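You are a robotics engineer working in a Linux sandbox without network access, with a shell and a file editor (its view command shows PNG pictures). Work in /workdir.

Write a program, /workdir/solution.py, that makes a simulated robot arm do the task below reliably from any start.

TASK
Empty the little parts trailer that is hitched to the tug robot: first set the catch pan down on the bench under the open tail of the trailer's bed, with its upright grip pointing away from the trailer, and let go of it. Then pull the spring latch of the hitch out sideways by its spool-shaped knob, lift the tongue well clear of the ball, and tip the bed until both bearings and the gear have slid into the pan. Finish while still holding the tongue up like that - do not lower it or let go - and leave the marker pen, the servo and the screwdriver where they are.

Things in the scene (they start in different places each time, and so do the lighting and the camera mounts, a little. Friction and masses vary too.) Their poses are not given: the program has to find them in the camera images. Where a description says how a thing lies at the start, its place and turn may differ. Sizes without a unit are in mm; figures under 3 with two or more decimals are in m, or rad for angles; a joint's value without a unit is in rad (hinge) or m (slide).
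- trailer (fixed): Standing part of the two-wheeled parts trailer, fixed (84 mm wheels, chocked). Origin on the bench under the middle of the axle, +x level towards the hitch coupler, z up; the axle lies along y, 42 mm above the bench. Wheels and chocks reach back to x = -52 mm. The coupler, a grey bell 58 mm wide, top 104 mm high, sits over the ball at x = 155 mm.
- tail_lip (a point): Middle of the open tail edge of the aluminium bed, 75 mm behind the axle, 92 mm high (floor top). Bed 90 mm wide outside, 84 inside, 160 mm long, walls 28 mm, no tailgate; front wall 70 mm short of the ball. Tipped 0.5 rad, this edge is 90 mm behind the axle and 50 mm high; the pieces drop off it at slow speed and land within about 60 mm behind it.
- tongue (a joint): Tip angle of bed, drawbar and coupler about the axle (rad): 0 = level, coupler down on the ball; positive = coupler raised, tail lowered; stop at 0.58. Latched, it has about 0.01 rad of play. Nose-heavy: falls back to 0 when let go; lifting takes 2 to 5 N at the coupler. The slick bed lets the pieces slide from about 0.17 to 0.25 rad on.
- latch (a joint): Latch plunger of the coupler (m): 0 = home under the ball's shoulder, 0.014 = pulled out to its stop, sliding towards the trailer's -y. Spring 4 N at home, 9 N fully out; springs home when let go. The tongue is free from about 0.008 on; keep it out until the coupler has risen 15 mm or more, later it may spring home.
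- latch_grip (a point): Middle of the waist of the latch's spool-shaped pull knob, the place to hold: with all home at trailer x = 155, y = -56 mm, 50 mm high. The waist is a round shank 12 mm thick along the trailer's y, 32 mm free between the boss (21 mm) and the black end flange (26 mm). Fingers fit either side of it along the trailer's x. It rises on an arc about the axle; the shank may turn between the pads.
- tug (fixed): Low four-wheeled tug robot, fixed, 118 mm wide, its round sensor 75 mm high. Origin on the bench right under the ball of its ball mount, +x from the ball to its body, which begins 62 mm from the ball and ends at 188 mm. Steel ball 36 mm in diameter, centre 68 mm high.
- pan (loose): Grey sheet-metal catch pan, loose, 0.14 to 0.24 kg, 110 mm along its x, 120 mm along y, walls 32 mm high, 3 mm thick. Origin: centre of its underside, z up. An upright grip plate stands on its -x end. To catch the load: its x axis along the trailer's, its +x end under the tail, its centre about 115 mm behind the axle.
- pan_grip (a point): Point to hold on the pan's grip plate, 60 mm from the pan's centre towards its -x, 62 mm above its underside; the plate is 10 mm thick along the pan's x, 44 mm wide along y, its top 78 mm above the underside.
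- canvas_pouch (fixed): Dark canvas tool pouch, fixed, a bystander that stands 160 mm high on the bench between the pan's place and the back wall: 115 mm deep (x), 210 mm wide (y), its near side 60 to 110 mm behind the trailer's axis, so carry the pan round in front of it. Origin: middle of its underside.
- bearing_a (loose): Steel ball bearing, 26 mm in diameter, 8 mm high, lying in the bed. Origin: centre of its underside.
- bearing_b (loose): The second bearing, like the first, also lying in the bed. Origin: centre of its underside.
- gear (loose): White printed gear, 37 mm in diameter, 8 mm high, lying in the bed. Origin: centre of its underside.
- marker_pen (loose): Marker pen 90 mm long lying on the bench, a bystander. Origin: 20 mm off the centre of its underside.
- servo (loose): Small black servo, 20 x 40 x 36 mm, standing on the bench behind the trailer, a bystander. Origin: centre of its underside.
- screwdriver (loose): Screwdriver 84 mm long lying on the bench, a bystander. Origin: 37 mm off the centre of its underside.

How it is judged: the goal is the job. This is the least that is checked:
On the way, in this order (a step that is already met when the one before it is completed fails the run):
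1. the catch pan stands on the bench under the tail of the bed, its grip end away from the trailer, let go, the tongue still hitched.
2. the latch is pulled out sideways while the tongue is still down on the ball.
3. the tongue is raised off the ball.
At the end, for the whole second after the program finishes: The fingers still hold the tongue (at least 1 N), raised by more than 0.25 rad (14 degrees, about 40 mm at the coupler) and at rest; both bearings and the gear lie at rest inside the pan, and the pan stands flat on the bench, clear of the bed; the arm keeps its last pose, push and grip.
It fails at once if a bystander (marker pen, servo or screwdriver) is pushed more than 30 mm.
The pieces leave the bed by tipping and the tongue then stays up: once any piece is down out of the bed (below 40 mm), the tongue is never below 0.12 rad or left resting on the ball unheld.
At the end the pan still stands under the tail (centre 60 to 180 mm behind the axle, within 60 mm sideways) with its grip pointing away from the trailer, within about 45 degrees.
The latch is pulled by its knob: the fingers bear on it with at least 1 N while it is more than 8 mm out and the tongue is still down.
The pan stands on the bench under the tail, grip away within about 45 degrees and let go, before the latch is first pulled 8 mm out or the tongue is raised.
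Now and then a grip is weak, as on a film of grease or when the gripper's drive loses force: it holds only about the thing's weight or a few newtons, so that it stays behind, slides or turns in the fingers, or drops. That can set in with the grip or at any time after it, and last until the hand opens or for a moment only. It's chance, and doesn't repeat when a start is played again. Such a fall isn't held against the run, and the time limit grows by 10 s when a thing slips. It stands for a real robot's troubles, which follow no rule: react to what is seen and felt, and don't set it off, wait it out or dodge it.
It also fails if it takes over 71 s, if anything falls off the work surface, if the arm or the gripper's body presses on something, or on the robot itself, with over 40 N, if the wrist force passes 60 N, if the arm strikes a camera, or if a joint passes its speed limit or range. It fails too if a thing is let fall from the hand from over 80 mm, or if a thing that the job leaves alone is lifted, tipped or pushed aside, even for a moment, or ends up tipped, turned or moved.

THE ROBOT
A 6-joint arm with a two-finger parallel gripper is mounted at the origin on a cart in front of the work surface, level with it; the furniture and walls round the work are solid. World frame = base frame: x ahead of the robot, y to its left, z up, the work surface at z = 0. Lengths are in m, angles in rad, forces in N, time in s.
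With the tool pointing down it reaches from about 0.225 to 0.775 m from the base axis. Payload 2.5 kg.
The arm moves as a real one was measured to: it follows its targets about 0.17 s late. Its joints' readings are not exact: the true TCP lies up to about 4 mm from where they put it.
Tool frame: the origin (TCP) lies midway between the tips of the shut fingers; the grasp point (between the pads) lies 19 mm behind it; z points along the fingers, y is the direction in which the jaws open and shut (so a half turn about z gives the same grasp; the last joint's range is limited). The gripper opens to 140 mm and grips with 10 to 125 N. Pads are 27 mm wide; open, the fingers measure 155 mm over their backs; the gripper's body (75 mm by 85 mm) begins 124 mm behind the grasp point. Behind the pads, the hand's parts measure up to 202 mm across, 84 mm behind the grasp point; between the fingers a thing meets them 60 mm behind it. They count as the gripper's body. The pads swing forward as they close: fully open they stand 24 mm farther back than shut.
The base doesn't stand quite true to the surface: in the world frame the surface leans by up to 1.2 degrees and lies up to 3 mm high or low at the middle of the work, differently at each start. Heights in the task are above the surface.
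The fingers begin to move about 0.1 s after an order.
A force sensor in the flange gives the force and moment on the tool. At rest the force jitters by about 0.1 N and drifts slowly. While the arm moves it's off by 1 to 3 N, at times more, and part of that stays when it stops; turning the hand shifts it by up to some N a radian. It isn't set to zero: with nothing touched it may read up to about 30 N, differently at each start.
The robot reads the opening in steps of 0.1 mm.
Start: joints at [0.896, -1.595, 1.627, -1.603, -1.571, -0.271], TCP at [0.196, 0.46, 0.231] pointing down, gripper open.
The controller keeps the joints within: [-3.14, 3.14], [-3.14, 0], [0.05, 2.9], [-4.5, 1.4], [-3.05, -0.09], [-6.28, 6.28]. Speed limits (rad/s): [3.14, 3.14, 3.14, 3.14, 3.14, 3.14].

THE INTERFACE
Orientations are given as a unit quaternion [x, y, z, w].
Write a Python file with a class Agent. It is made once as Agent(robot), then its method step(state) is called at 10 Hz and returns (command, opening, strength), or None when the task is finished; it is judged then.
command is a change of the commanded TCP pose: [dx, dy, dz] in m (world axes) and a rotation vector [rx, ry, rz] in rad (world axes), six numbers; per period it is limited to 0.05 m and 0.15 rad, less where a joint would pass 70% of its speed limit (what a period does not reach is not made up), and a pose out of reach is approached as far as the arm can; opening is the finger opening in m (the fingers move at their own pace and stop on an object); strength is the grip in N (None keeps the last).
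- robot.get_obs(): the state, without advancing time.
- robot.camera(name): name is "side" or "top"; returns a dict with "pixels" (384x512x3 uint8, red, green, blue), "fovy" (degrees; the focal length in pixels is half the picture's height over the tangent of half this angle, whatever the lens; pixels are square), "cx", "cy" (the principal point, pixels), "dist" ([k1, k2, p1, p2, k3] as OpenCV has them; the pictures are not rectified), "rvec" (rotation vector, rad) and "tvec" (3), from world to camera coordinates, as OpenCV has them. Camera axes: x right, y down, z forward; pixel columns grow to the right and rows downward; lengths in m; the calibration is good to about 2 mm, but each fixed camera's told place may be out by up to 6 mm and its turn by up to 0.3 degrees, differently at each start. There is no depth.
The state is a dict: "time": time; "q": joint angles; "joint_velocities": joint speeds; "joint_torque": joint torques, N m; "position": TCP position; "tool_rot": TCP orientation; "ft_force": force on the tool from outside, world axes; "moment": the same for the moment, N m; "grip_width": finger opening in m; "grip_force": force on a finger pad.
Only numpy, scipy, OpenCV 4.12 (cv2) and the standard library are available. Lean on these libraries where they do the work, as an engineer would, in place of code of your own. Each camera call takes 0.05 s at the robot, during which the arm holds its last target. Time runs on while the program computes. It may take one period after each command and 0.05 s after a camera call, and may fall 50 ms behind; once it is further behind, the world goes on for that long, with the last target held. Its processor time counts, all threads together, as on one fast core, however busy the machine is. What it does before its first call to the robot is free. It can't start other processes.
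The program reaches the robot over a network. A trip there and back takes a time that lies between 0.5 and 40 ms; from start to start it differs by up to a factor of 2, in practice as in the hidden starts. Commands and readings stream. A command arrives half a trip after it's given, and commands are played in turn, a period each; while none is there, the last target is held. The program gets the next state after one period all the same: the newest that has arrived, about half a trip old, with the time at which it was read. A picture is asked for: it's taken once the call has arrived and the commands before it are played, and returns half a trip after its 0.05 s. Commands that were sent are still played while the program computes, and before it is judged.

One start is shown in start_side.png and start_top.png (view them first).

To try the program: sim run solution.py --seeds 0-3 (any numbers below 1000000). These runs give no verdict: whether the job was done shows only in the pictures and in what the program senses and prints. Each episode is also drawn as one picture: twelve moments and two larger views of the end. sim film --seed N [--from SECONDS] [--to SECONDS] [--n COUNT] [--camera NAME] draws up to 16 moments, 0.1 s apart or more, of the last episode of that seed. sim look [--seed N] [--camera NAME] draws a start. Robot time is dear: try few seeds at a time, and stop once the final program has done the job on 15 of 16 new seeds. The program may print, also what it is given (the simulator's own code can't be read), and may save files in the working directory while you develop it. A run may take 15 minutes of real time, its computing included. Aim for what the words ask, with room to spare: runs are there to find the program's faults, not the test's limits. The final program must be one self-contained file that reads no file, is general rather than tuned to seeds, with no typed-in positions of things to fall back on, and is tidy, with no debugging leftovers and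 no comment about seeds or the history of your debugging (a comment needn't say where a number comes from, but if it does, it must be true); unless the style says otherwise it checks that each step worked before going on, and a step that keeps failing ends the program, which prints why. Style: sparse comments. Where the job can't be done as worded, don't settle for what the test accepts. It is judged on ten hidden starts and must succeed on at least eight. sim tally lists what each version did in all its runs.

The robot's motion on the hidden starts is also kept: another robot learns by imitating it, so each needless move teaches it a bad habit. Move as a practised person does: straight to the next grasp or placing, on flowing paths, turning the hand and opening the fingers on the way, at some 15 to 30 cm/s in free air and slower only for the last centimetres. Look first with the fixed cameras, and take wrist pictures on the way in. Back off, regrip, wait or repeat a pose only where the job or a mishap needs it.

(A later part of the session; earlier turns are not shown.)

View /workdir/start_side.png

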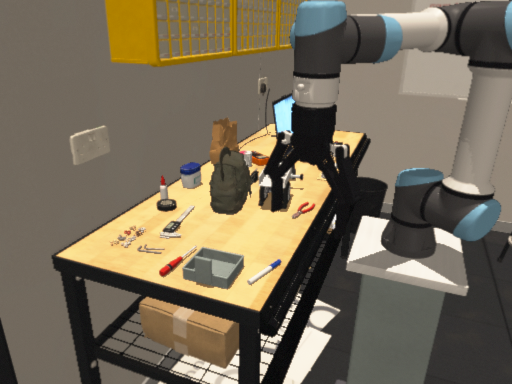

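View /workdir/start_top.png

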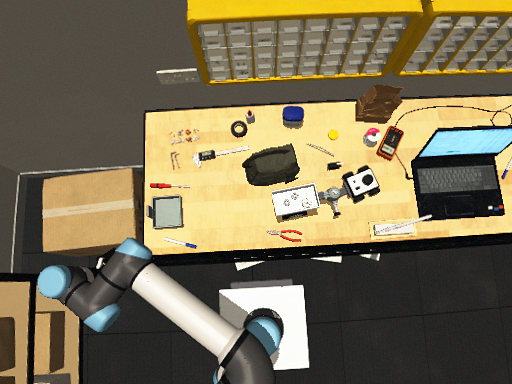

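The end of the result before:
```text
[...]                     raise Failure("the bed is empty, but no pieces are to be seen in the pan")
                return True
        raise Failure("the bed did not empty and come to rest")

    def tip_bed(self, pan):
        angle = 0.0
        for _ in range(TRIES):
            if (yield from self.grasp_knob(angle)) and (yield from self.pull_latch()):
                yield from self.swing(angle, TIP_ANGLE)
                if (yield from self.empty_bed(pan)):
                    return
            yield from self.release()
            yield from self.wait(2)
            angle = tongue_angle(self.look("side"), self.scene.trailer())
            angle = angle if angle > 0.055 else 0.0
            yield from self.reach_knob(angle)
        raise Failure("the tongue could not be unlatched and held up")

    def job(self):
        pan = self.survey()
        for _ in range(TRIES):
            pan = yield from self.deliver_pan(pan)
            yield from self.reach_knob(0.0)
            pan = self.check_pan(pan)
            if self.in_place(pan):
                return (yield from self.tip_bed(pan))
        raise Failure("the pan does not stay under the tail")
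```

```bash
cd /workdir && cat solution.py | sed -n 1,430p
```

```bash
cd /workdir && cat solution.py | sed -n 430,900p
```

```text
"""Set the catch pan under the trailer's tail, pull the hitch latch and tip the bed.

Things are found by fitting their outlines in the two fixed cameras. The cameras and the lean of
the bench are registered to the arm by also sighting a finger while it holds the pan.
Poses are (x, y, z, yaw) in the bench frame, in which the bench top is z = 0.
"""
import itertools

import cv2
import numpy as np
from scipy.interpolate import BSpline
from scipy.ndimage import median_filter
from scipy.optimize import least_squares, minimize
from scipy.spatial import cKDTree
from scipy.spatial.transform import Rotation

cv2.setNumThreads(1)

DT = 0.1
UP = np.array([0.0, 0.0, 1.0])
TRIES = 6


def mm(*values):
    return np.array(values) / 1000.0


def box(x, y, z):
    return mm(*itertools.product(x, y, z))


def circle(radius, n=16):
    a = np.linspace(0, 2 * np.pi, n, endpoint=False)
    return zip(radius * np.cos(a), radius * np.sin(a))


def drum(x, z, radius, ends):
    return mm(*[(x + a, y, z + b) for y in ends for a, b in circle(radius)])


# Shapes are lists of convex solids, each given by its corners.
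PAN = [box((-55, 55), (-60, 60), (0, 32)), box((-65, -55), (-22, 22), (0, 78))]
BED = [box((-75, 85), (-45, 45), (89, 92)), box((-75, 85), (42, 45), (89, 120)),
       box((-75, 85), (-45, -42), (89, 120)), box((82, 85), (-45, 45), (89, 120))]
KNOB = [drum(155, 50, 10.5, (-25, -40)), drum(155, 50, 6, (-40, -72)), drum(155, 50, 13, (-72, -79))]
CHASSIS = [mm(*[(155 + a, b, z) for r, z in ((29, 45), (21, 100)) for a, b in circle(r)]),
           drum(0, 42, 44, (-47, 47)), box((85, 155), (-15, 15), (70, 90))]
PAN_MIDDLE, BED_MIDDLE, FLANGE = mm(0, 0, 20), mm(5, 0, 100), mm(155, -74, 50)
AXLE, WAIST = mm(0, 0, 42), mm(155, -56, 50)
PAN_HOLD = mm(-60, 0, 43)
PAN_PLACE = np.r_[mm(-119, 0, 0), 0]
POUCH_NEAREST = 0.055
DROP_ZONE = box((-102, -122), (-27, 27), (0,))
CHOCKS = box((-52, -42, -32), (-47, -30, 0, 30, 47), (0,))
KNOB_DEPTH = 0.024
CARRY_HEIGHT, OVER_BED = 0.042, 0.165
TIP_ANGLE, STEEPEST_ANGLE, TIP_RATE = 0.47, 0.55, 0.22

# The part of the bench that the arm reaches, as a grid.
CELL = 0.005
GRID = np.stack([*np.meshgrid(np.arange(0.28, 0.80, CELL), np.arange(-0.50, 0.62, CELL))], -1)
GRID = np.dstack([GRID, np.zeros(GRID.shape[:2])])


class Failure(Exception):
    pass


def rot_z(angle):
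    c, s = np.cos(angle), np.sin(angle)
    return np.array([[c, -s, 0], [s, c, 0], [0, 0, 1]])


def place(points, pose):
    return points @ rot_z(pose[3]).T + pose[:3]


def relative(points, pose):
    return (points - pose[:3]) @ rot_z(pose[3])


def wrap(angle, period=2 * np.pi):
    return (angle + period / 2) % period - period / 2


def ease(u):
    u = np.clip(u, 0, 1)
    return u * u * (3 - 2 * u)


def tipped(points, angle):
    return Rotation.from_rotvec([0, -angle, 0]).apply(points - AXLE) + AXLE


class Camera:
    """Projects bench points, given the camera's error and the bench's pose in the world."""

    def __init__(self, shot, error, bench):
        f = shot["pixels"].shape[0] / 2 / np.tan(np.radians(shot["fovy"]) / 2)
        self.matrix = np.array([[f, 0, shot["cx"]], [0, f, shot["cy"]], [0, 0, 1]])
        self.dist = np.asarray(shot["dist"], float)
        turn = cv2.Rodrigues(error[:3])[0]
        told = cv2.Rodrigues(np.asarray(shot["rvec"], float))[0]
        rotation = turn @ told @ bench[0]
        self.rvec = cv2.Rodrigues(rotation)[0]
        self.tvec = turn @ (told @ bench[1] + shot["tvec"]) + error[3:]
        self.centre = -rotation.T @ self.tvec

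    def project(self, points):
        uv = cv2.projectPoints(points.reshape(-1, 3), self.rvec, self.tvec, self.matrix, self.dist)[0]
        return uv.reshape(*points.shape[:-1], 2)

    def cast(self, points):
        """Where the lines of sight through the points meet the bench."""
        return self.centre + (points - self.centre) * self.centre[2] / (self.centre[2] - points[:, 2:])


class View(Camera):
    def __init__(self, name, shot, error, bench):
        super().__init__(shot, error, bench)
        self.name = name
        r, g, b = cv2.split(shot["pixels"].astype(np.float32))
        self.bright = (r + g + b) / 3
        # Wood stays yellow in shadow; the things on it are grey.
        self.yellow = np.maximum(0.25 * r + 0.75 * g - b, 0)
        self.red = r / (g + 12)
        self.grey = (b + 12) / (np.maximum(r, g) + 12)
        # Low only on light metal, whether it is seen against wood or against something dark.
        self.dull = self.yellow - 0.5 * self.bright

    def flat(self, image):
        return sample(image, self.project(GRID))


def sample(image, uv):
    uv = uv.astype(np.float32)
    return cv2.remap(image, uv[..., 0], uv[..., 1], cv2.INTER_LINEAR, borderMode=cv2.BORDER_REPLICATE)


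def outline(view, solids, pose, hiding=()):
    """Points on the free silhouette of the solids, a pixel apart, and their outward image normals."""
    hulls = []
    for solid in [*solids, *hiding]:
        uv = view.project(place(solid, pose))
        order = cv2.convexHull(uv.astype(np.float32), returnPoints=False)[:, 0]
        along = np.roll(uv[order], -1, 0) - uv[order]
        length = np.linalg.norm(along, axis=1)
        hulls.append((solid[order], uv[order], length, np.c_[along[:, 1], -along[:, 0]] / length[:, None]))
    points, normals = [], []
    for i, (corners, _, length, normal) in enumerate(hulls[:len(solids)]):
        ends = np.r_[0, np.cumsum(length)]
        at = np.arange(0.5, ends[-1], 1.0)
        k = np.searchsorted(ends, at) - 1
        t = ((at - ends[k]) / length[k])[:, None]
        p = corners[k] * (1 - t) + np.roll(corners, -1, 0)[k] * t
        beside = view.project(place(p, pose)) + 1.5 * normal[k]
        free = np.ones(len(p), bool)
        for j, (_, uv, _, sides) in enumerate(hulls):
            if j != i:
                free &= (beside @ sides.T - (uv * sides).sum(1)).max(1) > 0.3
        points.append(p[free])
        normals.append(normal[k][free])
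    return np.vstack(points), np.vstack(normals)


def find_edges(image, uv, normals, reach):
    """Offset and height of the strongest rise along each normal."""
    t = np.arange(-reach - 1, reach + 1.01, 0.25)
    profile = sample(image, uv[:, None] + t[:, None] * normals[:, None])
    rise, t = profile[:, 6:] - profile[:, :-6], t[3:-3]
    best = np.argmax(rise * (1 - 0.4 * (t / reach) ** 2), 1)
    height = rise[np.arange(len(best)), best]
    w = np.maximum(rise - 0.5 * height[:, None], 0) * (np.abs(t - t[best, None]) <= 1) + 1e-9
    return w @ t / w.sum(1), height


def motion(view, points, pose, axes):
    """Pixel motion of the points per unit of each pose coordinate."""
    uv = view.project(place(points, pose))
    return np.stack([(view.project(place(points, pose + 1e-4 * np.eye(4)[k])) - uv) / 1e-4 for k in axes], -1)


def align(view, parts, pose, span):
    """Shift the pose by up to span pixels to where the outline lies on the most edges.

    A part is (image, solids, solids that hide them); the image rises outwards across their outline.
    """
    shifts = np.array(list(itertools.product(np.arange(-span, span + 0.1, 0.5), repeat=2)))
    score = 0
    for image, solids, hiding in parts:
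        points, normals = outline(view, solids, pose, hiding)
        if len(points):
            uv = view.project(place(points, pose)) + shifts[:, None]
            score += np.clip(sample(image, uv + normals) - sample(image, uv - normals), -50, 50).sum(1)
    middle = np.vstack(parts[0][1]).mean(0)
    return pose + np.r_[np.linalg.solve(motion(view, middle, pose, (0, 1)), shifts[np.argmax(score)]), 0, 0]


def fit(view, parts, pose, axes=(0, 1, 3), reaches=(3, 2, 1.5)):
    """Refine the pose; also returns the share of the outline that lies on an edge."""
    pose = np.array(pose, float)
    for reach in reaches:
        rows = []
        for image, solids, hiding in parts:
            points, normals = outline(view, solids, pose, hiding)
            if len(points):
                offset, height = find_edges(image, view.project(place(points, pose)), normals, reach)
                jac = np.einsum("nik,ni->nk", motion(view, points, pose, axes), normals) * 1e-3
                rows.append((jac, offset, np.clip((height - 5) / 25, 0, 1)))
        if not rows:
            return pose, 0.0
        jac, offset, w = map(np.concatenate, zip(*rows))
        system = np.vstack([w[:, None] * jac, 1e-2 * np.eye(len(axes))])
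        wanted = np.r_[w * offset, np.zeros(len(axes))]
        step = least_squares(lambda x: system @ x - wanted, np.zeros(len(axes)), jac=lambda x: system,
                             loss="soft_l1", f_scale=0.2, max_nfev=15).x
        pose[list(axes)] += step * 1e-3
    return pose, np.mean((np.abs(jac @ step - offset) < 0.8) & (w > 0.4))


def search(view, solids, yaws, near=None):
    """For each yaw, the score and pose at which the silhouette best matches a grey patch."""
    grey = view.flat(view.grey)
    wood = np.percentile(grey, 30)
    grey = np.clip((grey - wood - 0.08) / 0.15, 0, 1).astype(np.float32)
    middle = GRID.mean((0, 1)) if near is None else near
    allowed = (np.linalg.norm(GRID - middle, axis=2) < (np.inf if near is None else 0.15)).astype(np.uint8)
    parallax = 1 - solids[0][:, 2].mean() / view.centre[2]
    found = []
    for yaw in yaws:
        casts = [(view.cast(place(s, np.r_[middle, yaw])) - middle)[:, :2] / CELL for s in solids]
        half = int(max(np.abs(c).max() for c in casts)) + 5
        shape = np.zeros((2 * half + 1,) * 2, np.uint8)
        for c in casts:
            cv2.fillConvexPoly(shape, cv2.convexHull(np.round(c + half).astype(np.int32)), 1)
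        ring = cv2.dilate(shape, np.ones((7, 7), np.uint8)) - shape
        kernel = (shape / shape.sum() - ring / ring.sum()).astype(np.float32)
        _, score, _, (i, j) = cv2.minMaxLoc(cv2.filter2D(grey, -1, kernel), allowed)
        found.append((score, np.r_[middle + (GRID[j, i] - middle) * parallax, yaw]))
    return sorted(found, key=lambda f: -f[0])


def best_fit(view, solids, guesses, hiding=()):
    """Fit from each guess in turn, until one fits well."""
    parts = [(view.yellow, solids, hiding)]
    fits = []
    for guess in guesses:
        fits.append(fit(view, parts, align(view, parts, guess, 4), reaches=(4, 3, 2, 1.5)))
        if fits[-1][1] > 0.87:
            break
    return max(fits, key=lambda f: f[1])


def find_trailer(top):
    rough = search(top, BED, np.radians(np.arange(-130, -49, 5)))
    return best_fit(top, BED + KNOB, [pose for _, pose in rough[:5]], CHASSIS)


def find_pan(view, yaws, near=None):
    return best_fit(view, PAN, [pose for _, pose in search(view, PAN, yaws, near)[:8]])


def find_clutter(top, trailer, pan):
    """Bench points, in the trailer's frame, that are covered by the pouch and by low things."""
    yellow, bright, grey = top.flat(top.yellow), top.flat(top.bright), top.flat(top.grey)
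    yellow, bright = yellow / np.percentile(yellow, 70), bright / np.percentile(bright, 70)
    free = np.ones(grey.shape, np.uint8)
    for solids, pose in ((BED + CHASSIS, trailer), (PAN, pan)):
        cells = (top.cast(place(np.vstack(solids), pose)) - GRID[0, 0])[:, :2] / CELL
        hull = cv2.convexHull(np.round(cells).astype(np.int32))
        cv2.fillConvexPoly(free, hull, 0)
        cv2.polylines(free, [hull], True, 0, 3)
    local = relative(GRID, trailer)
    beyond = (local[..., 1] > 0.03) & (local[..., 1] < 0.25) & (local[..., 0] < 0.15) & (local[..., 0] > -0.42)
    dark = free & beyond & (bright < 0.55) & ((yellow < 0.4) | (yellow + bright < 0.9))
    # Glare can split the pouch, so it is taken as the hull of all large dark patches.
    large = [c for c in cv2.findContours(dark, cv2.RETR_EXTERNAL, cv2.CHAIN_APPROX_SIMPLE)[0]
             if cv2.contourArea(c) * CELL ** 2 > 0.0025]
    if not large:
        raise Failure("the pouch was not found")
    pouch = cv2.fillConvexPoly(np.zeros_like(dark), cv2.convexHull(np.vstack(large)), 1)
    paler = (yellow < 0.65 * median_filter(yellow, 11)) & (grey > median_filter(grey, 11) + 0.06)
    low = free & (1 - pouch) & (paler | (top.flat(top.red) > 1.6))
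    _, labels, stats, _ = cv2.connectedComponentsWithStats(low)
    low &= stats[labels, cv2.CC_STAT_AREA] >= 6
    return local[(pouch > 0) & (local[..., 1] > POUCH_NEAREST)], local[low > 0]


def outside(points, pose, half_size):
    """Signed distance of the points from a rectangle on the bench."""
    d = np.abs(relative(points, pose)[:, :2]) - half_size
    return np.linalg.norm(np.maximum(d, 0), axis=1) + np.minimum(d.max(1), 0)


def clearance(points, pan):
    return outside(points, pan, mm(55, 60)).min(initial=1.0)


def catch_margin(pan):
    """How far inside the pan's walls the pieces come down; the pose is in the trailer's frame."""
    return -outside(DROP_ZONE, pan, mm(52, 57)).max()


def choose_place(pouch, low, extra):
    """The pan's pose in the trailer's frame: square under the tail, unless something lies there."""
    pouch, low = (p[outside(p, PAN_PLACE, mm(55, 60)) < 0.06] for p in (pouch, low))

    def pose(x):
        return PAN_PLACE + [0.01 * x[0], 0.01 * x[1], 0, 0.2 * x[2]]

    def cost(x):
        pan = pose(x)
        gap = clearance(low, pan) - extra
        short = [(0.030 - catch_margin(pan)) / 0.010, (0.010 - clearance(CHOCKS, pan)) / 0.002,
                 (0.012 + extra - clearance(pouch, pan)) / 0.004, (0.014 - gap) / 0.006, (0.007 - gap) / 0.001]
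        return np.sum(np.maximum(short, 0) ** 2) + np.dot([1.0, 0.05, 1.5], x ** 2)

    rough = min(map(np.array, itertools.product((0, -1), range(-2, 4), (-1, 0, 1))), key=cost)
    simplex = rough + np.vstack([np.zeros(3), 0.5 * np.eye(3)])
    return pose(minimize(cost, simplex[0], method="Nelder-Mead",
                         options={"initial_simplex": simplex, "xatol": 0.03, "fatol": 0.01}).x)


def finger_solids(width, side, length):
    """In the hand's frame (x across the jaws): the tip of one pad, and the fingers above it."""
    half = 500 * width
    back = 24 * (width / 0.14) ** 2.5
    pad = box((side * half, side * (half + 7.5)), (-13.5, 13.5), (back, length))
    return [pad], [box((side * half, side * (half + 7.5)), (-16, 16), (length + 3, 90))]


def tongue_angle(side, trailer):
    scores = {}
    for middle in np.arange(0.05, 0.6, 0.1):
        points, normals = outline(side, [tipped(s, middle) for s in BED], trailer)
        for angle in middle + np.arange(-5, 5) / 100:
            uv = side.project(place(tipped(points, angle - middle), trailer))[None]
            rise = sample(side.dull, uv + 0.7 * normals) - sample(side.dull, uv - 0.7 * normals)
            scores[angle] = np.clip(rise, 0, 70).mean()
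    return max(scores, key=scores.get)


def patch(view, pose, x, y, z, angle=0.0):
    """Brightness of a level rectangle of a thing, in 2 mm cells."""
    xs, ys = np.meshgrid(np.arange(*x, 2.0), np.arange(*y, 2.0))
    points = tipped(np.c_[xs.ravel(), ys.ravel(), np.full(xs.size, z)] / 1000, angle)
    return sample(view.bright, view.project(place(points, pose)).reshape(*xs.shape, 2))


def marks(image, operation, size):
    """Cells that stand out from their surroundings in spots smaller than the size."""
    padded = cv2.copyMakeBorder(image, size, size, size, size, cv2.BORDER_REPLICATE)
    disc = cv2.getStructuringElement(cv2.MORPH_ELLIPSE, (size, size))
    contrast = cv2.morphologyEx(padded, operation, disc)[size:-size, size:-size]
    return contrast > 0.12 * np.median(image)


def load_in_bed(view, trailer, angle):
    """Area in mm2 of small dark marks on the bed's floor."""
    return 4 * marks(patch(view, trailer, (-68, 66), (-30, 31), 94, angle), cv2.MORPH_BLACKHAT, 9).sum()


def load_in_pan(top, pan):
    """Area in mm2 of small light marks on the part of the pan's floor that the tail does not hide."""
    floor = cv2.GaussianBlur(patch(top, pan, (-50, 22), (-52, 53), 8), (0, 0), 1)
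    return 4 * marks(floor, cv2.MORPH_TOPHAT, 21).sum()


class Scene:
    """Joint estimate of both cameras' errors, the bench's pose, the trailer and the pan's first place.

    The twist is a small turn between the cameras' world and the one that the arm's readings span.
    """

    ERROR = {"top": slice(0, 6), "side": slice(6, 12)}
    LEAN, HEIGHT, TWIST, TRAILER, PAN = slice(12, 14), 14, 15, slice(16, 19), slice(19, 21)
    SPREAD = np.r_[np.tile([0.0025] * 3 + [0.004] * 3, 2), 0.008, 0.008, 0.003, 0.008]
    MIDDLE = GRID.mean((0, 1))

    def __init__(self):
        self.x = np.zeros(21)
        self.shots, self.sightings = {}, []

    def bench(self, x=None, for_arm=True):
        x = self.x if x is None else x
        turn = cv2.Rodrigues(np.r_[x[self.LEAN], x[self.TWIST] * for_arm])[0]
        return turn, self.MIDDLE + x[self.HEIGHT] * UP - turn @ self.MIDDLE

    def to_world(self, point):
        turn, origin = self.bench()
        return turn @ point + origin

    def to_bench(self, point, x=None):
        turn, origin = self.bench(x)
        return (point - origin) @ turn

    def trailer(self, x=None):
        return np.insert((self.x if x is None else x)[self.TRAILER], 2, 0)

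    def pan(self, yaw, x=None):
        return np.r_[(self.x if x is None else x)[self.PAN], 0, yaw]

    def view(self, name, shot):
        self.shots[name] = shot
        return View(name, shot, self.x[self.ERROR[name]], self.bench(for_arm=False))

    def sight(self, view, seen, expected, pixels=0.25):
        """Record that the bench point expected(x) appears where the view puts the point seen."""
        self.sightings.append((view.name, view.project(seen), expected, pixels))

    def residuals(self, x):
        bench = self.bench(x, for_arm=False)
        cameras = {n: Camera(s, x[self.ERROR[n]], bench) for n, s in self.shots.items()}
        errors = [(cameras[n].project(expected(x)) - uv) / pixels for n, uv, expected, pixels in self.sightings]
        return np.concatenate([x[:len(self.SPREAD)] / self.SPREAD, *errors])

    def solve(self):
        self.x = least_squares(self.residuals, self.x, loss="soft_l1", f_scale=2.5, x_scale=0.01,
                               ftol=0.02, max_nfev=6).x


def spline(corners, n=120):
    k = min(2, len(corners) - 1)
    knots = np.r_[[0] * k, np.linspace(0, 1, len(corners) - k + 1), [1] * k]
    points = BSpline(knots, np.array(corners), k)(np.linspace(0, 1, n))
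    arc = np.r_[0, np.cumsum(np.linalg.norm(np.diff(points, axis=0), axis=1) + 1e-9)]
    even = np.linspace(0, arc[-1], n)
    return np.column_stack([np.interp(even, arc, c) for c in points.T]), arc[-1]
```

```text

def turned(share):
    """Share of the hand's turn that is made after a share of the path."""
    return ease((share - 0.06) / 0.76)


def schedule(points, length, speed, end_speed):
    """Shares of the path for each period, slowing for bends and for the end."""
    arc = np.linspace(0, length, len(points))
    ds = arc[1]
    bend = np.r_[0, np.linalg.norm(np.diff(points, 2, axis=0), axis=1), 0] / ds ** 2
    v = np.minimum(speed, np.sqrt(0.9 / (bend + 1e-6)))
    v[0], v[-1] = 0, end_speed
    gap = arc[:, None] - arc
    v = np.sqrt((v ** 2 + 2 * np.where(gap > 0, 0.7 * gap, -0.35 * gap)).min(1))
    t = np.r_[0, np.cumsum(2 * ds / (v[1:] + v[:-1]))]
    return np.interp(np.linspace(0, t[-1], int(np.ceil(t[-1] / DT)) + 1)[1:], t, arc / length)


class Agent:
    def __init__(self, robot):
        self.robot = robot
        self.scene = Scene()
        self.script = self.job()
        self.target = None
        self.opening, self.strength = 0.14, 15.0
        self.registered = False
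        self.pouch = self.low_things = self.pan_place = None
        self.grip = self.unloaded = self.left_at = None

    def step(self, state):
        self.state = state
        if self.target is None:
            self.target = np.array(state["position"], float)
            self.attitude = Rotation.from_quat(state["tool_rot"])
        target, attitude = self.target.copy(), self.attitude
        try:
            next(self.script)
        except StopIteration:
            return None
        except Failure as failure:
            print("Stopped:", failure)
            return None
        return np.r_[self.target - target, (self.attitude * attitude.inv()).as_rotvec()], self.opening, self.strength

    # Sensing

    @property
    def force(self):
        return np.array(self.state["ft_force"], float)

    @property
    def width(self):
        return self.state["grip_width"]

    @property
    def hand(self):
        """Measured pose of the hand; its yaw is the direction across the jaws."""
        jaws = Rotation.from_quat(self.state["tool_rot"]).apply([0, 1, 0])
        return np.r_[self.scene.to_bench(self.state["position"]), np.arctan2(jaws[1], jaws[0])]

    @property
    def aim(self):
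        return self.scene.to_bench(self.target)

    def look(self, name):
        return self.scene.view(name, self.robot.camera(name))

    def survey(self):
        scene = self.scene
        top, side = self.look("top"), self.look("side")
        trailer, quality = find_trailer(top)
        if quality < 0.55:
            raise Failure("the trailer was not found")
        pan, quality = find_pan(top, trailer[3] + np.radians(np.arange(-80, 81, 10)))
        if quality < 0.6:
            raise Failure("the pan was not found")
        scene.x[scene.TRAILER], scene.x[scene.PAN] = trailer[[0, 1, 3]], pan[:2]
        for point in (BED_MIDDLE, FLANGE):
            scene.sight(top, place(point, trailer), lambda x, p=point: place(p, scene.trailer(x)))
        parts = [(side.yellow, PAN, ())]
        again, quality = fit(side, parts, align(side, parts, pan, 9))
        for view, pose in [(top, pan)] + [(side, again)] * int(quality > 0.55):
            scene.sight(view, place(PAN_MIDDLE, pose), lambda x: place(PAN_MIDDLE, scene.pan(pan[3], x)))
        self.pouch, self.low_things = find_clutter(top, trailer, pan)
        self.pan_place = choose_place(self.pouch, self.low_things, 0.0)
        scene.solve()
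        return scene.pan(pan[3])

    def sight_finger(self, side, length=34, span=6):
        scene = self.scene
        self.state = self.robot.get_obs()
        tcp, hand = self.state["position"], self.hand
        pad, above = finger_solids(self.width, np.sign(relative(side.centre, hand)[0]), length)
        middle = pad[0].mean(0)
        u, v = side.project(place(middle, hand)).astype(int)
        black = np.percentile(side.bright[v - 12:v + 12, u - 12:u + 12], 4)
        rough = align(side, [(np.minimum(side.bright, black + 25), pad, above)], hand, span)
        seen, quality = fit(side, [(side.bright, pad, above)], rough, (0, 1), (1, 1))
        if quality > 0.5:
            scene.sight(side, place(middle, seen), lambda x: place(middle, np.r_[scene.to_bench(tcp, x), hand[3]]))

    def hand_shape(self, pose):
        """The fingers as a solid in the frame of the pose."""
        return [relative(place(box((-28, 28), (-18, 18), (0, 250)), self.hand), pose)]

    def sight_trailer(self, side, span):
        scene = self.scene
        hand = self.hand_shape(scene.trailer())
        bed = [(side.dull, BED, KNOB + hand)]
        knob = [(side.dull, KNOB[:2], BED + KNOB[2:] + hand), (np.maximum(side.bright, 70), KNOB[2:], hand)]
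        rough = align(side, bed + knob, scene.trailer(), span)
        for parts, point in ((bed, BED_MIDDLE), (knob, FLANGE)):
            seen, quality = fit(side, parts, rough, (0, 1), (1.5, 1))
            if quality > 0.4:
                scene.sight(side, place(point, seen), lambda x, p=point: place(p, scene.trailer(x)), 0.3)

    def pan_by_hand(self, side, guess, span):
        """Pose of the pan where the fingers hide part of it."""
        parts = [(side.yellow, PAN, self.hand_shape(guess))]
        return fit(side, parts, align(side, parts, guess, span))

    def register(self, side, pan):
        """Tie the cameras to the arm from a picture of the fingers shut on the standing pan."""
        scene, tcp = self.scene, self.state["position"]

        def squeezed(x):
            before = scene.pan(pan[3], x)
            push = relative(scene.to_bench(tcp, x), before)[0] - PAN_HOLD[0]
            return np.r_[place(np.array([push, 0, 0]), before), pan[3]]

        self.sight_finger(side)
        seen, quality = self.pan_by_hand(side, squeezed(scene.x), 6)
        if quality > 0.5:
            scene.sight(side, place(PAN_MIDDLE, seen), lambda x: place(PAN_MIDDLE, squeezed(x)), 0.4)
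        self.sight_trailer(side, 7)
        scene.solve()
        self.registered = True
        return squeezed(scene.x)

    # Moving

    def wait(self, periods):
        for _ in range(periods):
            yield

    def settle(self, tolerance=0.002):
        for _ in range(6):
            if np.linalg.norm(self.target - self.state["position"]) < tolerance:
                return
            yield

    def move(self, corners, yaw=None, speed=0.28, end_speed=0.0, stop=None, knock=10):
        """Follow a rounded path through bench points; returns False if stop() or a knock ends it."""
        points, length = spline([self.target, *map(self.scene.to_world, corners)])
        start, turn = self.attitude, np.zeros(3)
        if yaw is not None:
            yaw = self.hand[3] + wrap(yaw - self.hand[3], np.pi)
            goal = Rotation.from_matrix(self.scene.bench()[0]) * Rotation.from_euler("xz", [np.pi, yaw + np.pi / 2])
            turn = (goal * start.inv()).as_rotvec()
        speed = min(speed, 0.68 * length / (np.linalg.norm(turn) + 1e-6))
        free = self.force
        for share in schedule(points, length, speed, end_speed):
            self.target = np.array([np.interp(share, np.linspace(0, 1, len(points)), c) for c in points.T])
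            self.attitude = Rotation.from_rotvec(turn * turned(share)) * start
            yield
            if np.linalg.norm(self.force - free) > knock:
                self.target = np.array(self.state["position"], float)
                return False
            if stop and stop():
                return False
            free += 0.3 * (self.force - free)
        return True

    def close(self, strength):
        self.opening, self.strength = 0.0, strength
        yield
        for _ in range(10):
            before = self.width
            yield
            if self.width < 0.004 or (self.state["grip_force"] > 0.5 and before - self.width < 0.002):
                break
        self.grip = self.width, self.state["grip_force"]

    def holding(self):
        return self.width > 0.006

    def slipping(self):
        width, force = self.grip
        return self.state["grip_force"] < 0.89 * force or self.width < width - 0.00025

    def release(self):
        self.opening = 0.032
        for _ in range(8):
            yield
            if self.width > 0.024:
                return

    # The pan

    def pan_goal(self):
        trailer = self.scene.trailer()
        return np.r_[place(self.pan_place[:3], trailer), trailer[3] + self.pan_place[3]]

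    def carry_path(self, pan, goal, hold):
        """The shortest of a family of arcs that keeps the pan clear of the pouch."""
        trailer = self.scene.trailer()
        pouch = place(self.pouch, trailer)
        tree = cKDTree(pouch)
        rim = mm(*[(x, y, 0) for x in np.linspace(-55, 55, 7) for y in np.linspace(-60, 60, 7)
                   if abs(x) == 55 or abs(y) == 60])
        start, end = self.aim, place(hold, goal)
        if np.linalg.norm(start - end) < 0.04:
            return [start + 0.016 * UP, end + 0.016 * UP, end + 0.005 * UP]
        front = -rot_z(trailer[3])[:, 1]
        at_ends = [(start, clearance(pouch, pan)), (end, clearance(pouch, goal))]
        shares = np.linspace(0, 1, 40)
        rims = np.array([(rim - hold) @ rot_z(pan[3] + wrap(goal[3] - pan[3]) * turned(s)).T for s in shares])
        options = []
        for first, last in itertools.product((0, 0.02, 0.04, 0.07, 0.1, 0.14), (0, 0.02, 0.045)):
            corners = [start + 0.018 * UP, start + CARRY_HEIGHT * UP]
            if first or last:
                corners += [0.9 * start + 0.1 * end + first * front + CARRY_HEIGHT * UP,
                            0.2 * start + 0.8 * end + last * front + CARRY_HEIGHT * UP]
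            corners += [end + CARRY_HEIGHT * UP, end + 0.018 * UP, end + 0.005 * UP]
            points, length = spline([start, *corners], len(shares))
            gap = tree.query((points[:, None] + rims) * [1, 1, 0], distance_upper_bound=0.03)[0].min(1)
            wanted = np.min([room + 0.25 * np.linalg.norm((points - p)[:, :2], axis=1) for p, room in at_ends], 0)
            options.append((length + 20 * max(0, np.max(np.minimum(wanted, 0.022) - gap)), corners))
        return min(options, key=lambda o: o[0])[1]

    def in_place(self, pan):
        trailer = self.scene.trailer()
        pan = np.r_[relative(pan[:3], trailer), wrap(pan[3] - trailer[3])]
        error = pan - self.pan_place
        return (catch_margin(pan) > min(catch_margin(self.pan_place) - 0.007, 0.018)
                and np.linalg.norm(error[:2]) < 0.018 and abs(error[3]) < 0.15)

    def grasp_pan(self, pan):
        self.opening = 0.046
        grip, here = place(PAN_HOLD, pan), self.aim
        offset = relative(here, pan) - PAN_HOLD
        if abs(offset[0]) < 0.012 and abs(offset[1]) < 0.02 and abs(wrap(self.hand[3] - pan[3], np.pi)) < 0.3:
            corners = [grip]
        else:
            height = OVER_BED if np.linalg.norm(offset[:2]) > 0.1 else 0.125
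            corners = [np.r_[grip[:2], height], grip + 0.05 * UP, grip]
            if here[2] < height - 0.01:
                corners = [np.r_[here[:2], (here[2] + height) / 2], np.r_[here[:2], height], *corners]
        if not (yield from self.move(corners, pan[3])):
            yield from self.move([self.aim + 0.02 * UP], knock=np.inf)
            return False
        yield from self.settle(0.004)
        yield from self.close(15)
        return self.holding() and self.width < 0.014

    def set_down(self):
        """Lower the hand the last millimetres, until the bench carries the pan."""
        free = self.force[2]
        for _ in range(16):
            if not self.holding():
                return
            self.target = self.target - 0.0009 * UP
            yield
            if self.force[2] - free > 3:
                break
            free += 0.3 * (self.force[2] - free)
        self.target[2] = self.state["position"][2] + 0.0003

    def carry(self, pan, goal):
        """Carry the pan to the goal and lower it; if it slips, put it down at the next free spot."""
        hold = relative(self.aim, pan)
        hold[0] = PAN_HOLD[0]
        turn, rest = wrap(pan[3] - self.hand[3], np.pi), self.aim[2]
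        clutter = place(self.low_things, self.scene.trailer())

        def beneath():
            yaw = pan[3] + wrap(self.hand[3] + turn - pan[3], np.pi)
            return np.r_[(self.aim - rot_z(yaw) @ hold) * [1, 1, 0], yaw]

        def give_up():
            stayed = np.linalg.norm(beneath()[:2] - pan[:2]) < 0.005
            return not self.holding() or (self.slipping() and (stayed or clearance(clutter, beneath()) > 0.004))

        if (yield from self.move(self.carry_path(pan, goal, hold), goal[3], 0.24, 0.009, give_up)):
            yield from self.set_down()
        elif self.holding() and give_up():
            yield from self.settle(0.006)
            yield from self.move([np.r_[self.aim[:2], rest]], speed=0.035, knock=5, stop=lambda: not self.holding())
        yield from self.settle(0.004)
        return beneath()

    def refind_pan(self, guess):
        """Look for the pan with the hand lifted out of the way."""
        self.opening = 0.046
        yaws = guess[3] + np.radians(np.arange(-60, 61, 10))
        yield from self.move([self.aim * [1, 1, 0] + 0.14 * UP])
        yield from self.settle(0.01)
        pan, quality = find_pan(self.look("side"), yaws, guess[:3])
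        if quality < 0.7:
            aside = self.aim + 0.22 * rot_z(self.scene.trailer()[3])[:, 0]
            yield from self.move([self.aim + 0.06 * UP, aside + 0.06 * UP])
            yield from self.settle(0.01)
            pan, quality = find_pan(self.look("top"), yaws, guess[:3])
        if quality < 0.55:
            raise Failure("the pan was lost from sight")
        return pan

    def tie_released_pan(self, side, pan):
        """The jaws centred the grip plate, which tells the pan's distance better than the side camera does.

        Also returns whether the pan stands on the bench: one that is propped up seems farther away.
        """
        scene, hand = self.scene, self.hand
        across, ray = rot_z(pan[3])[:, 0], (pan[:3] - side.centre) * [1, 1, 0]
        slide = ray * ((hand[:3] - place(PAN_HOLD, pan)) @ across) / (ray @ across)
        if np.linalg.norm(slide) < 0.012:
            self.left_at = scene.to_world(place(PAN_MIDDLE, pan) + slide)
            self.sight_left_pan(side, pan)
        elif slide @ ray > 0:
            return pan, True
        return pan + np.r_[slide, 0], self.left_at is not None

    def sight_left_pan(self, view, seen):
        scene, left_at = self.scene, self.left_at
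        scene.sight(view, place(PAN_MIDDLE, seen), lambda x: np.r_[scene.to_bench(left_at, x)[:2], PAN_MIDDLE[2]], 0.4)

    def deliver_pan(self, pan):
        extra = 0.0
        for _ in range(TRIES):
            if (yield from self.grasp_pan(pan)):
                if not self.registered:
                    pan = self.register(self.look("side"), pan)
                pan = yield from self.carry(pan, self.pan_goal())
            held, flat, self.left_at = self.holding() and self.width < 0.014, True, None
            yield from self.release()
            shot = self.robot.camera("side")
            if held:
                self.sight_finger(self.scene.view("side", shot), span=3)
                self.scene.solve()
            side = self.scene.view("side", shot)
            seen, quality = self.pan_by_hand(side, pan, 8)
            if quality < 0.55:
                pan = yield from self.refind_pan(pan)
            else:
                pan, flat = self.tie_released_pan(side, seen) if held else (seen, True)
            if self.in_place(pan):
                if flat:
                    return pan
                extra += 0.005
                self.pan_place = choose_place(self.pouch, self.low_things, extra)
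        raise Failure("the pan could not be set down flat under the tail")

    def check_pan(self, pan):
        """The pan's pose from above, once the arm no longer hides it."""
        top = self.look("top")
        parts = [(top.yellow, PAN, [relative(place(s, self.scene.trailer()), pan) for s in BED + CHASSIS])]
        seen, quality = fit(top, parts, align(top, parts, pan, 6), reaches=(2, 1.5))
        if quality < 0.5:
            raise Failure("the pan is not to be seen under the tail")
        if self.left_at is not None and np.linalg.norm(seen[:2] - pan[:2]) < 0.008:
            self.sight_left_pan(top, seen)
        return seen

    # The hitch

    def feel(self):
        """Force on the hand since it came to the knob, in the trailer's axes."""
        return (self.force - self.unloaded) @ rot_z(self.scene.trailer()[3])

    def shift(self, step):
        """Move by a step in the trailer's axes, giving way to any push across the jaws."""
        push = self.feel()[0]
        give = np.clip(6e-5 * (push - np.clip(push, -2, 2)), -0.001, 0.001)
        self.target = self.target + self.scene.bench()[0] @ rot_z(self.scene.trailer()[3]) @ (step + [give, 0, 0])
        yield

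    def knob_hold(self, angle):
        return place(tipped(WAIST, angle), self.scene.trailer()) - KNOB_DEPTH * UP

    def reach_knob(self, angle):
        self.opening = 0.04
        trailer = self.scene.trailer()
        for _ in range(TRIES):
            hold, here = self.knob_hold(angle), self.aim
            corners = [np.r_[hold[:2], (here[2] + hold[2]) / 2], hold]
            x = relative(here, trailer)[0]
            if x < 0.05:
                corners = [np.r_[here[:2], max(here[2], 0.095)], place(np.array([x + 0.03, -0.03, OVER_BED]), trailer),
                           np.r_[hold[:2], OVER_BED], hold + 0.06 * UP, hold]
            if (yield from self.move(corners, trailer[3])):
                yield from self.settle(0.004)
                self.sight_finger(self.look("side"), 20, 2.5)
                return
            self.opening = 0.055
            yield from self.move([self.aim + 0.03 * UP], knock=np.inf)
        raise Failure("the hand is blocked on its way to the knob")

    def grasp_knob(self, angle):
        """Shut on the waist; the width tells if a pad has caught the boss or the flange instead."""
        self.scene.solve()
        self.target = self.scene.to_world(self.knob_hold(angle))
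        self.unloaded = self.force
        yield
        for _ in range(TRIES):
            yield from self.close(12)
            if self.width < 0.015:
                self.strength = 25
                return self.holding()
            sideways = 0.003 if self.width > 0.0225 else -0.003
            self.opening = 0.032
            yield
            yield from self.shift(np.array([0, sideways, 0]))
            yield
        return False

    def pull_latch(self):
        """Pull the knob out until its stop is felt, then ease off the stop."""
        pulled = 0.0
        while pulled < 0.024 and self.holding():
            step = 0.003 if pulled < 0.011 else 0.001
            yield from self.shift(np.array([0, -step, 0]))
            pulled += step
            if pulled > 0.011 and self.feel()[1] > 13:
                yield from self.shift(np.array([0, 0.0028, 0]))
                return True
        return False

    def swing(self, start, end):
        """Take the knob along its arc, unless it is lost or the tongue resists."""
        periods = int(abs(end - start) / TIP_RATE / DT) + 3
        speeds = np.minimum(1, np.minimum(np.arange(1, periods + 1), np.arange(periods, 0, -1)) / 4)
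        angles = start + (end - start) * np.r_[0, np.cumsum(speeds)] / speeds.sum()
        for step in np.diff([tipped(WAIST, a) for a in angles], axis=0):
            ease_off = np.clip(5e-5 * (self.feel()[1] - 12), 0, 0.001)
            yield from self.shift(step + [0, ease_off, 0])
            if not self.holding():
                return
            if self.feel()[2] < -16:
                self.target[2] = self.state["position"][2]
                return

    def empty_bed(self, pan):
        """Hold the tongue up until the bed is empty and all lies still; returns False if it is not up."""
        trailer, wanted = self.scene.trailer(), TIP_ANGLE
        before, calm, needed = None, 0, 2
        for _ in range(16):
            yield from self.shift(np.zeros(3))
            if not self.holding():
                return False
            side, top = self.look("side"), self.look("top")
            # The shank can only have slid down the pads, which bounds the angle.
            lifted = np.arcsin((self.hand[2] + KNOB_DEPTH - WAIST[2]) / WAIST[0])
            angle = np.clip(tongue_angle(side, trailer), lifted - 0.22, lifted + 0.05)
            floors = np.array([patch(view, pan, (-52, 53), (-56, 57), 8) for view in (side, top)])
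            empty = min(load_in_bed(view, trailer, angle) for view in (side, top)) < 130
            yield from self.shift(np.zeros(3))
            if not self.holding() or angle < 0.08:
                return False
            if before and abs(angle - before[0]) < 0.015 and np.sum(np.abs(floors - before[1]) > 20) < 8:
                calm += 1
            else:
                before, calm = (angle, floors), 0
            if calm > 2 and not empty:
                wanted = STEEPEST_ANGLE
            if angle < wanted - 0.06:
                self.strength, before, needed = 35, None, 4
                yield from self.swing(angle, wanted)
            elif calm >= needed and empty:
                if load_in_pan(top, pan) < 300:
                    raise Failure("the bed is empty, but no pieces are to be seen in the pan")
```

```bash
cd /workdir && sed -n 900,1000p solution.py; wc -l solution.py; sim run solution.py --seeds 200-207
```

```text
                    raise Failure("the bed is empty, but no pieces are to be seen in the pan")
                return True
        raise Failure("the bed did not empty and come to rest")

    def tip_bed(self, pan):
        angle = 0.0
        for _ in range(TRIES):
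            if (yield from self.grasp_knob(angle)) and (yield from self.pull_latch()):
                yield from self.swing(angle, TIP_ANGLE)
                if (yield from self.empty_bed(pan)):
                    return
            yield from self.release()
            yield from self.wait(2)
            angle = tongue_angle(self.look("side"), self.scene.trailer())
            angle = angle if angle > 0.055 else 0.0
            yield from self.reach_knob(angle)
        raise Failure("the tongue could not be unlatched and held up")

    def job(self):
        pan = self.survey()
        for _ in range(TRIES):
            pan = yield from self.deliver_pan(pan)
            yield from self.reach_knob(0.0)
            pan = self.check_pan(pan)
            if self.in_place(pan):
                return (yield from self.tip_bed(pan))
        raise Failure("the pan does not stay under the tail")
926 solution.py
seed 200: ran (15.62 s, 0.34 s of it while the program computed)
  peaks (forces smoothed over 0.04 s; joint_speed as a share of its limit): {'wrist_N': 20.65, 'joint_speed': 0.21}
seed 201: ran (15.61 s, 0.34 s of it while the program computed)
  peaks (forces smoothed over 0.04 s; joint_speed as a share of its limit): {'wrist_N': 23.13, 'joint_speed': 0.2}
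seed 202: ran (16.27 s, 0.3 s of it while the program computed)
  peaks (forces smoothed over 0.04 s; joint_speed as a share of its limit): {'wrist_N': 21.52, 'joint_speed': 0.25}
seed 203: ran (15.27 s, 0.33 s of it while the program computed)
  peaks (forces smoothed over 0.04 s; joint_speed as a share of its limit): {'wrist_N': 18.46, 'joint_speed': 0.18}
seed 204: ran (16.31 s, 0.33 s of it while the program computed)
  peaks (forces smoothed over 0.04 s; joint_speed as a share of its limit): {'wrist_N': 21.74, 'joint_speed': 0.2}
seed 205: ran (21.19 s, 0.33 s of it while the program computed)
  peaks (forces smoothed over 0.04 s; joint_speed as a share of its limit): {'wrist_N': 19.56, 'joint_speed': 0.22}
seed 206: ran (18.84 s, 0.39 s of it while the program computed)
  peaks (forces smoothed over 0.04 s; joint_speed as a share of its limit): {'wrist_N': 21.04, 'joint_speed': 0.29}
seed 207: ran (16.54 s, 0.36 s of it while the program computed)
  peaks (forces smoothed over 0.04 s; joint_speed as a share of its limit): {'wrist_N': 20.6, 'joint_speed': 0.26}
seed 200 drawn, picture: /workdir/pics/film_107_200.png
seed 201 drawn, picture: /workdir/pics/film_107_201.png
seed 202 drawn, picture: /workdir/pics/film_107_202.png
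seed 203 drawn, picture: /workdir/pics/film_107_203.png
seed 204 drawn, picture: /workdir/pics/film_107_204.png
seed 205 drawn, picture: /workdir/pics/film_107_205.png
seed 206 drawn, picture: /workdir/pics/film_107_206.png
seed 207 drawn, picture: /workdir/pics/film_107_207.png
8 run
```

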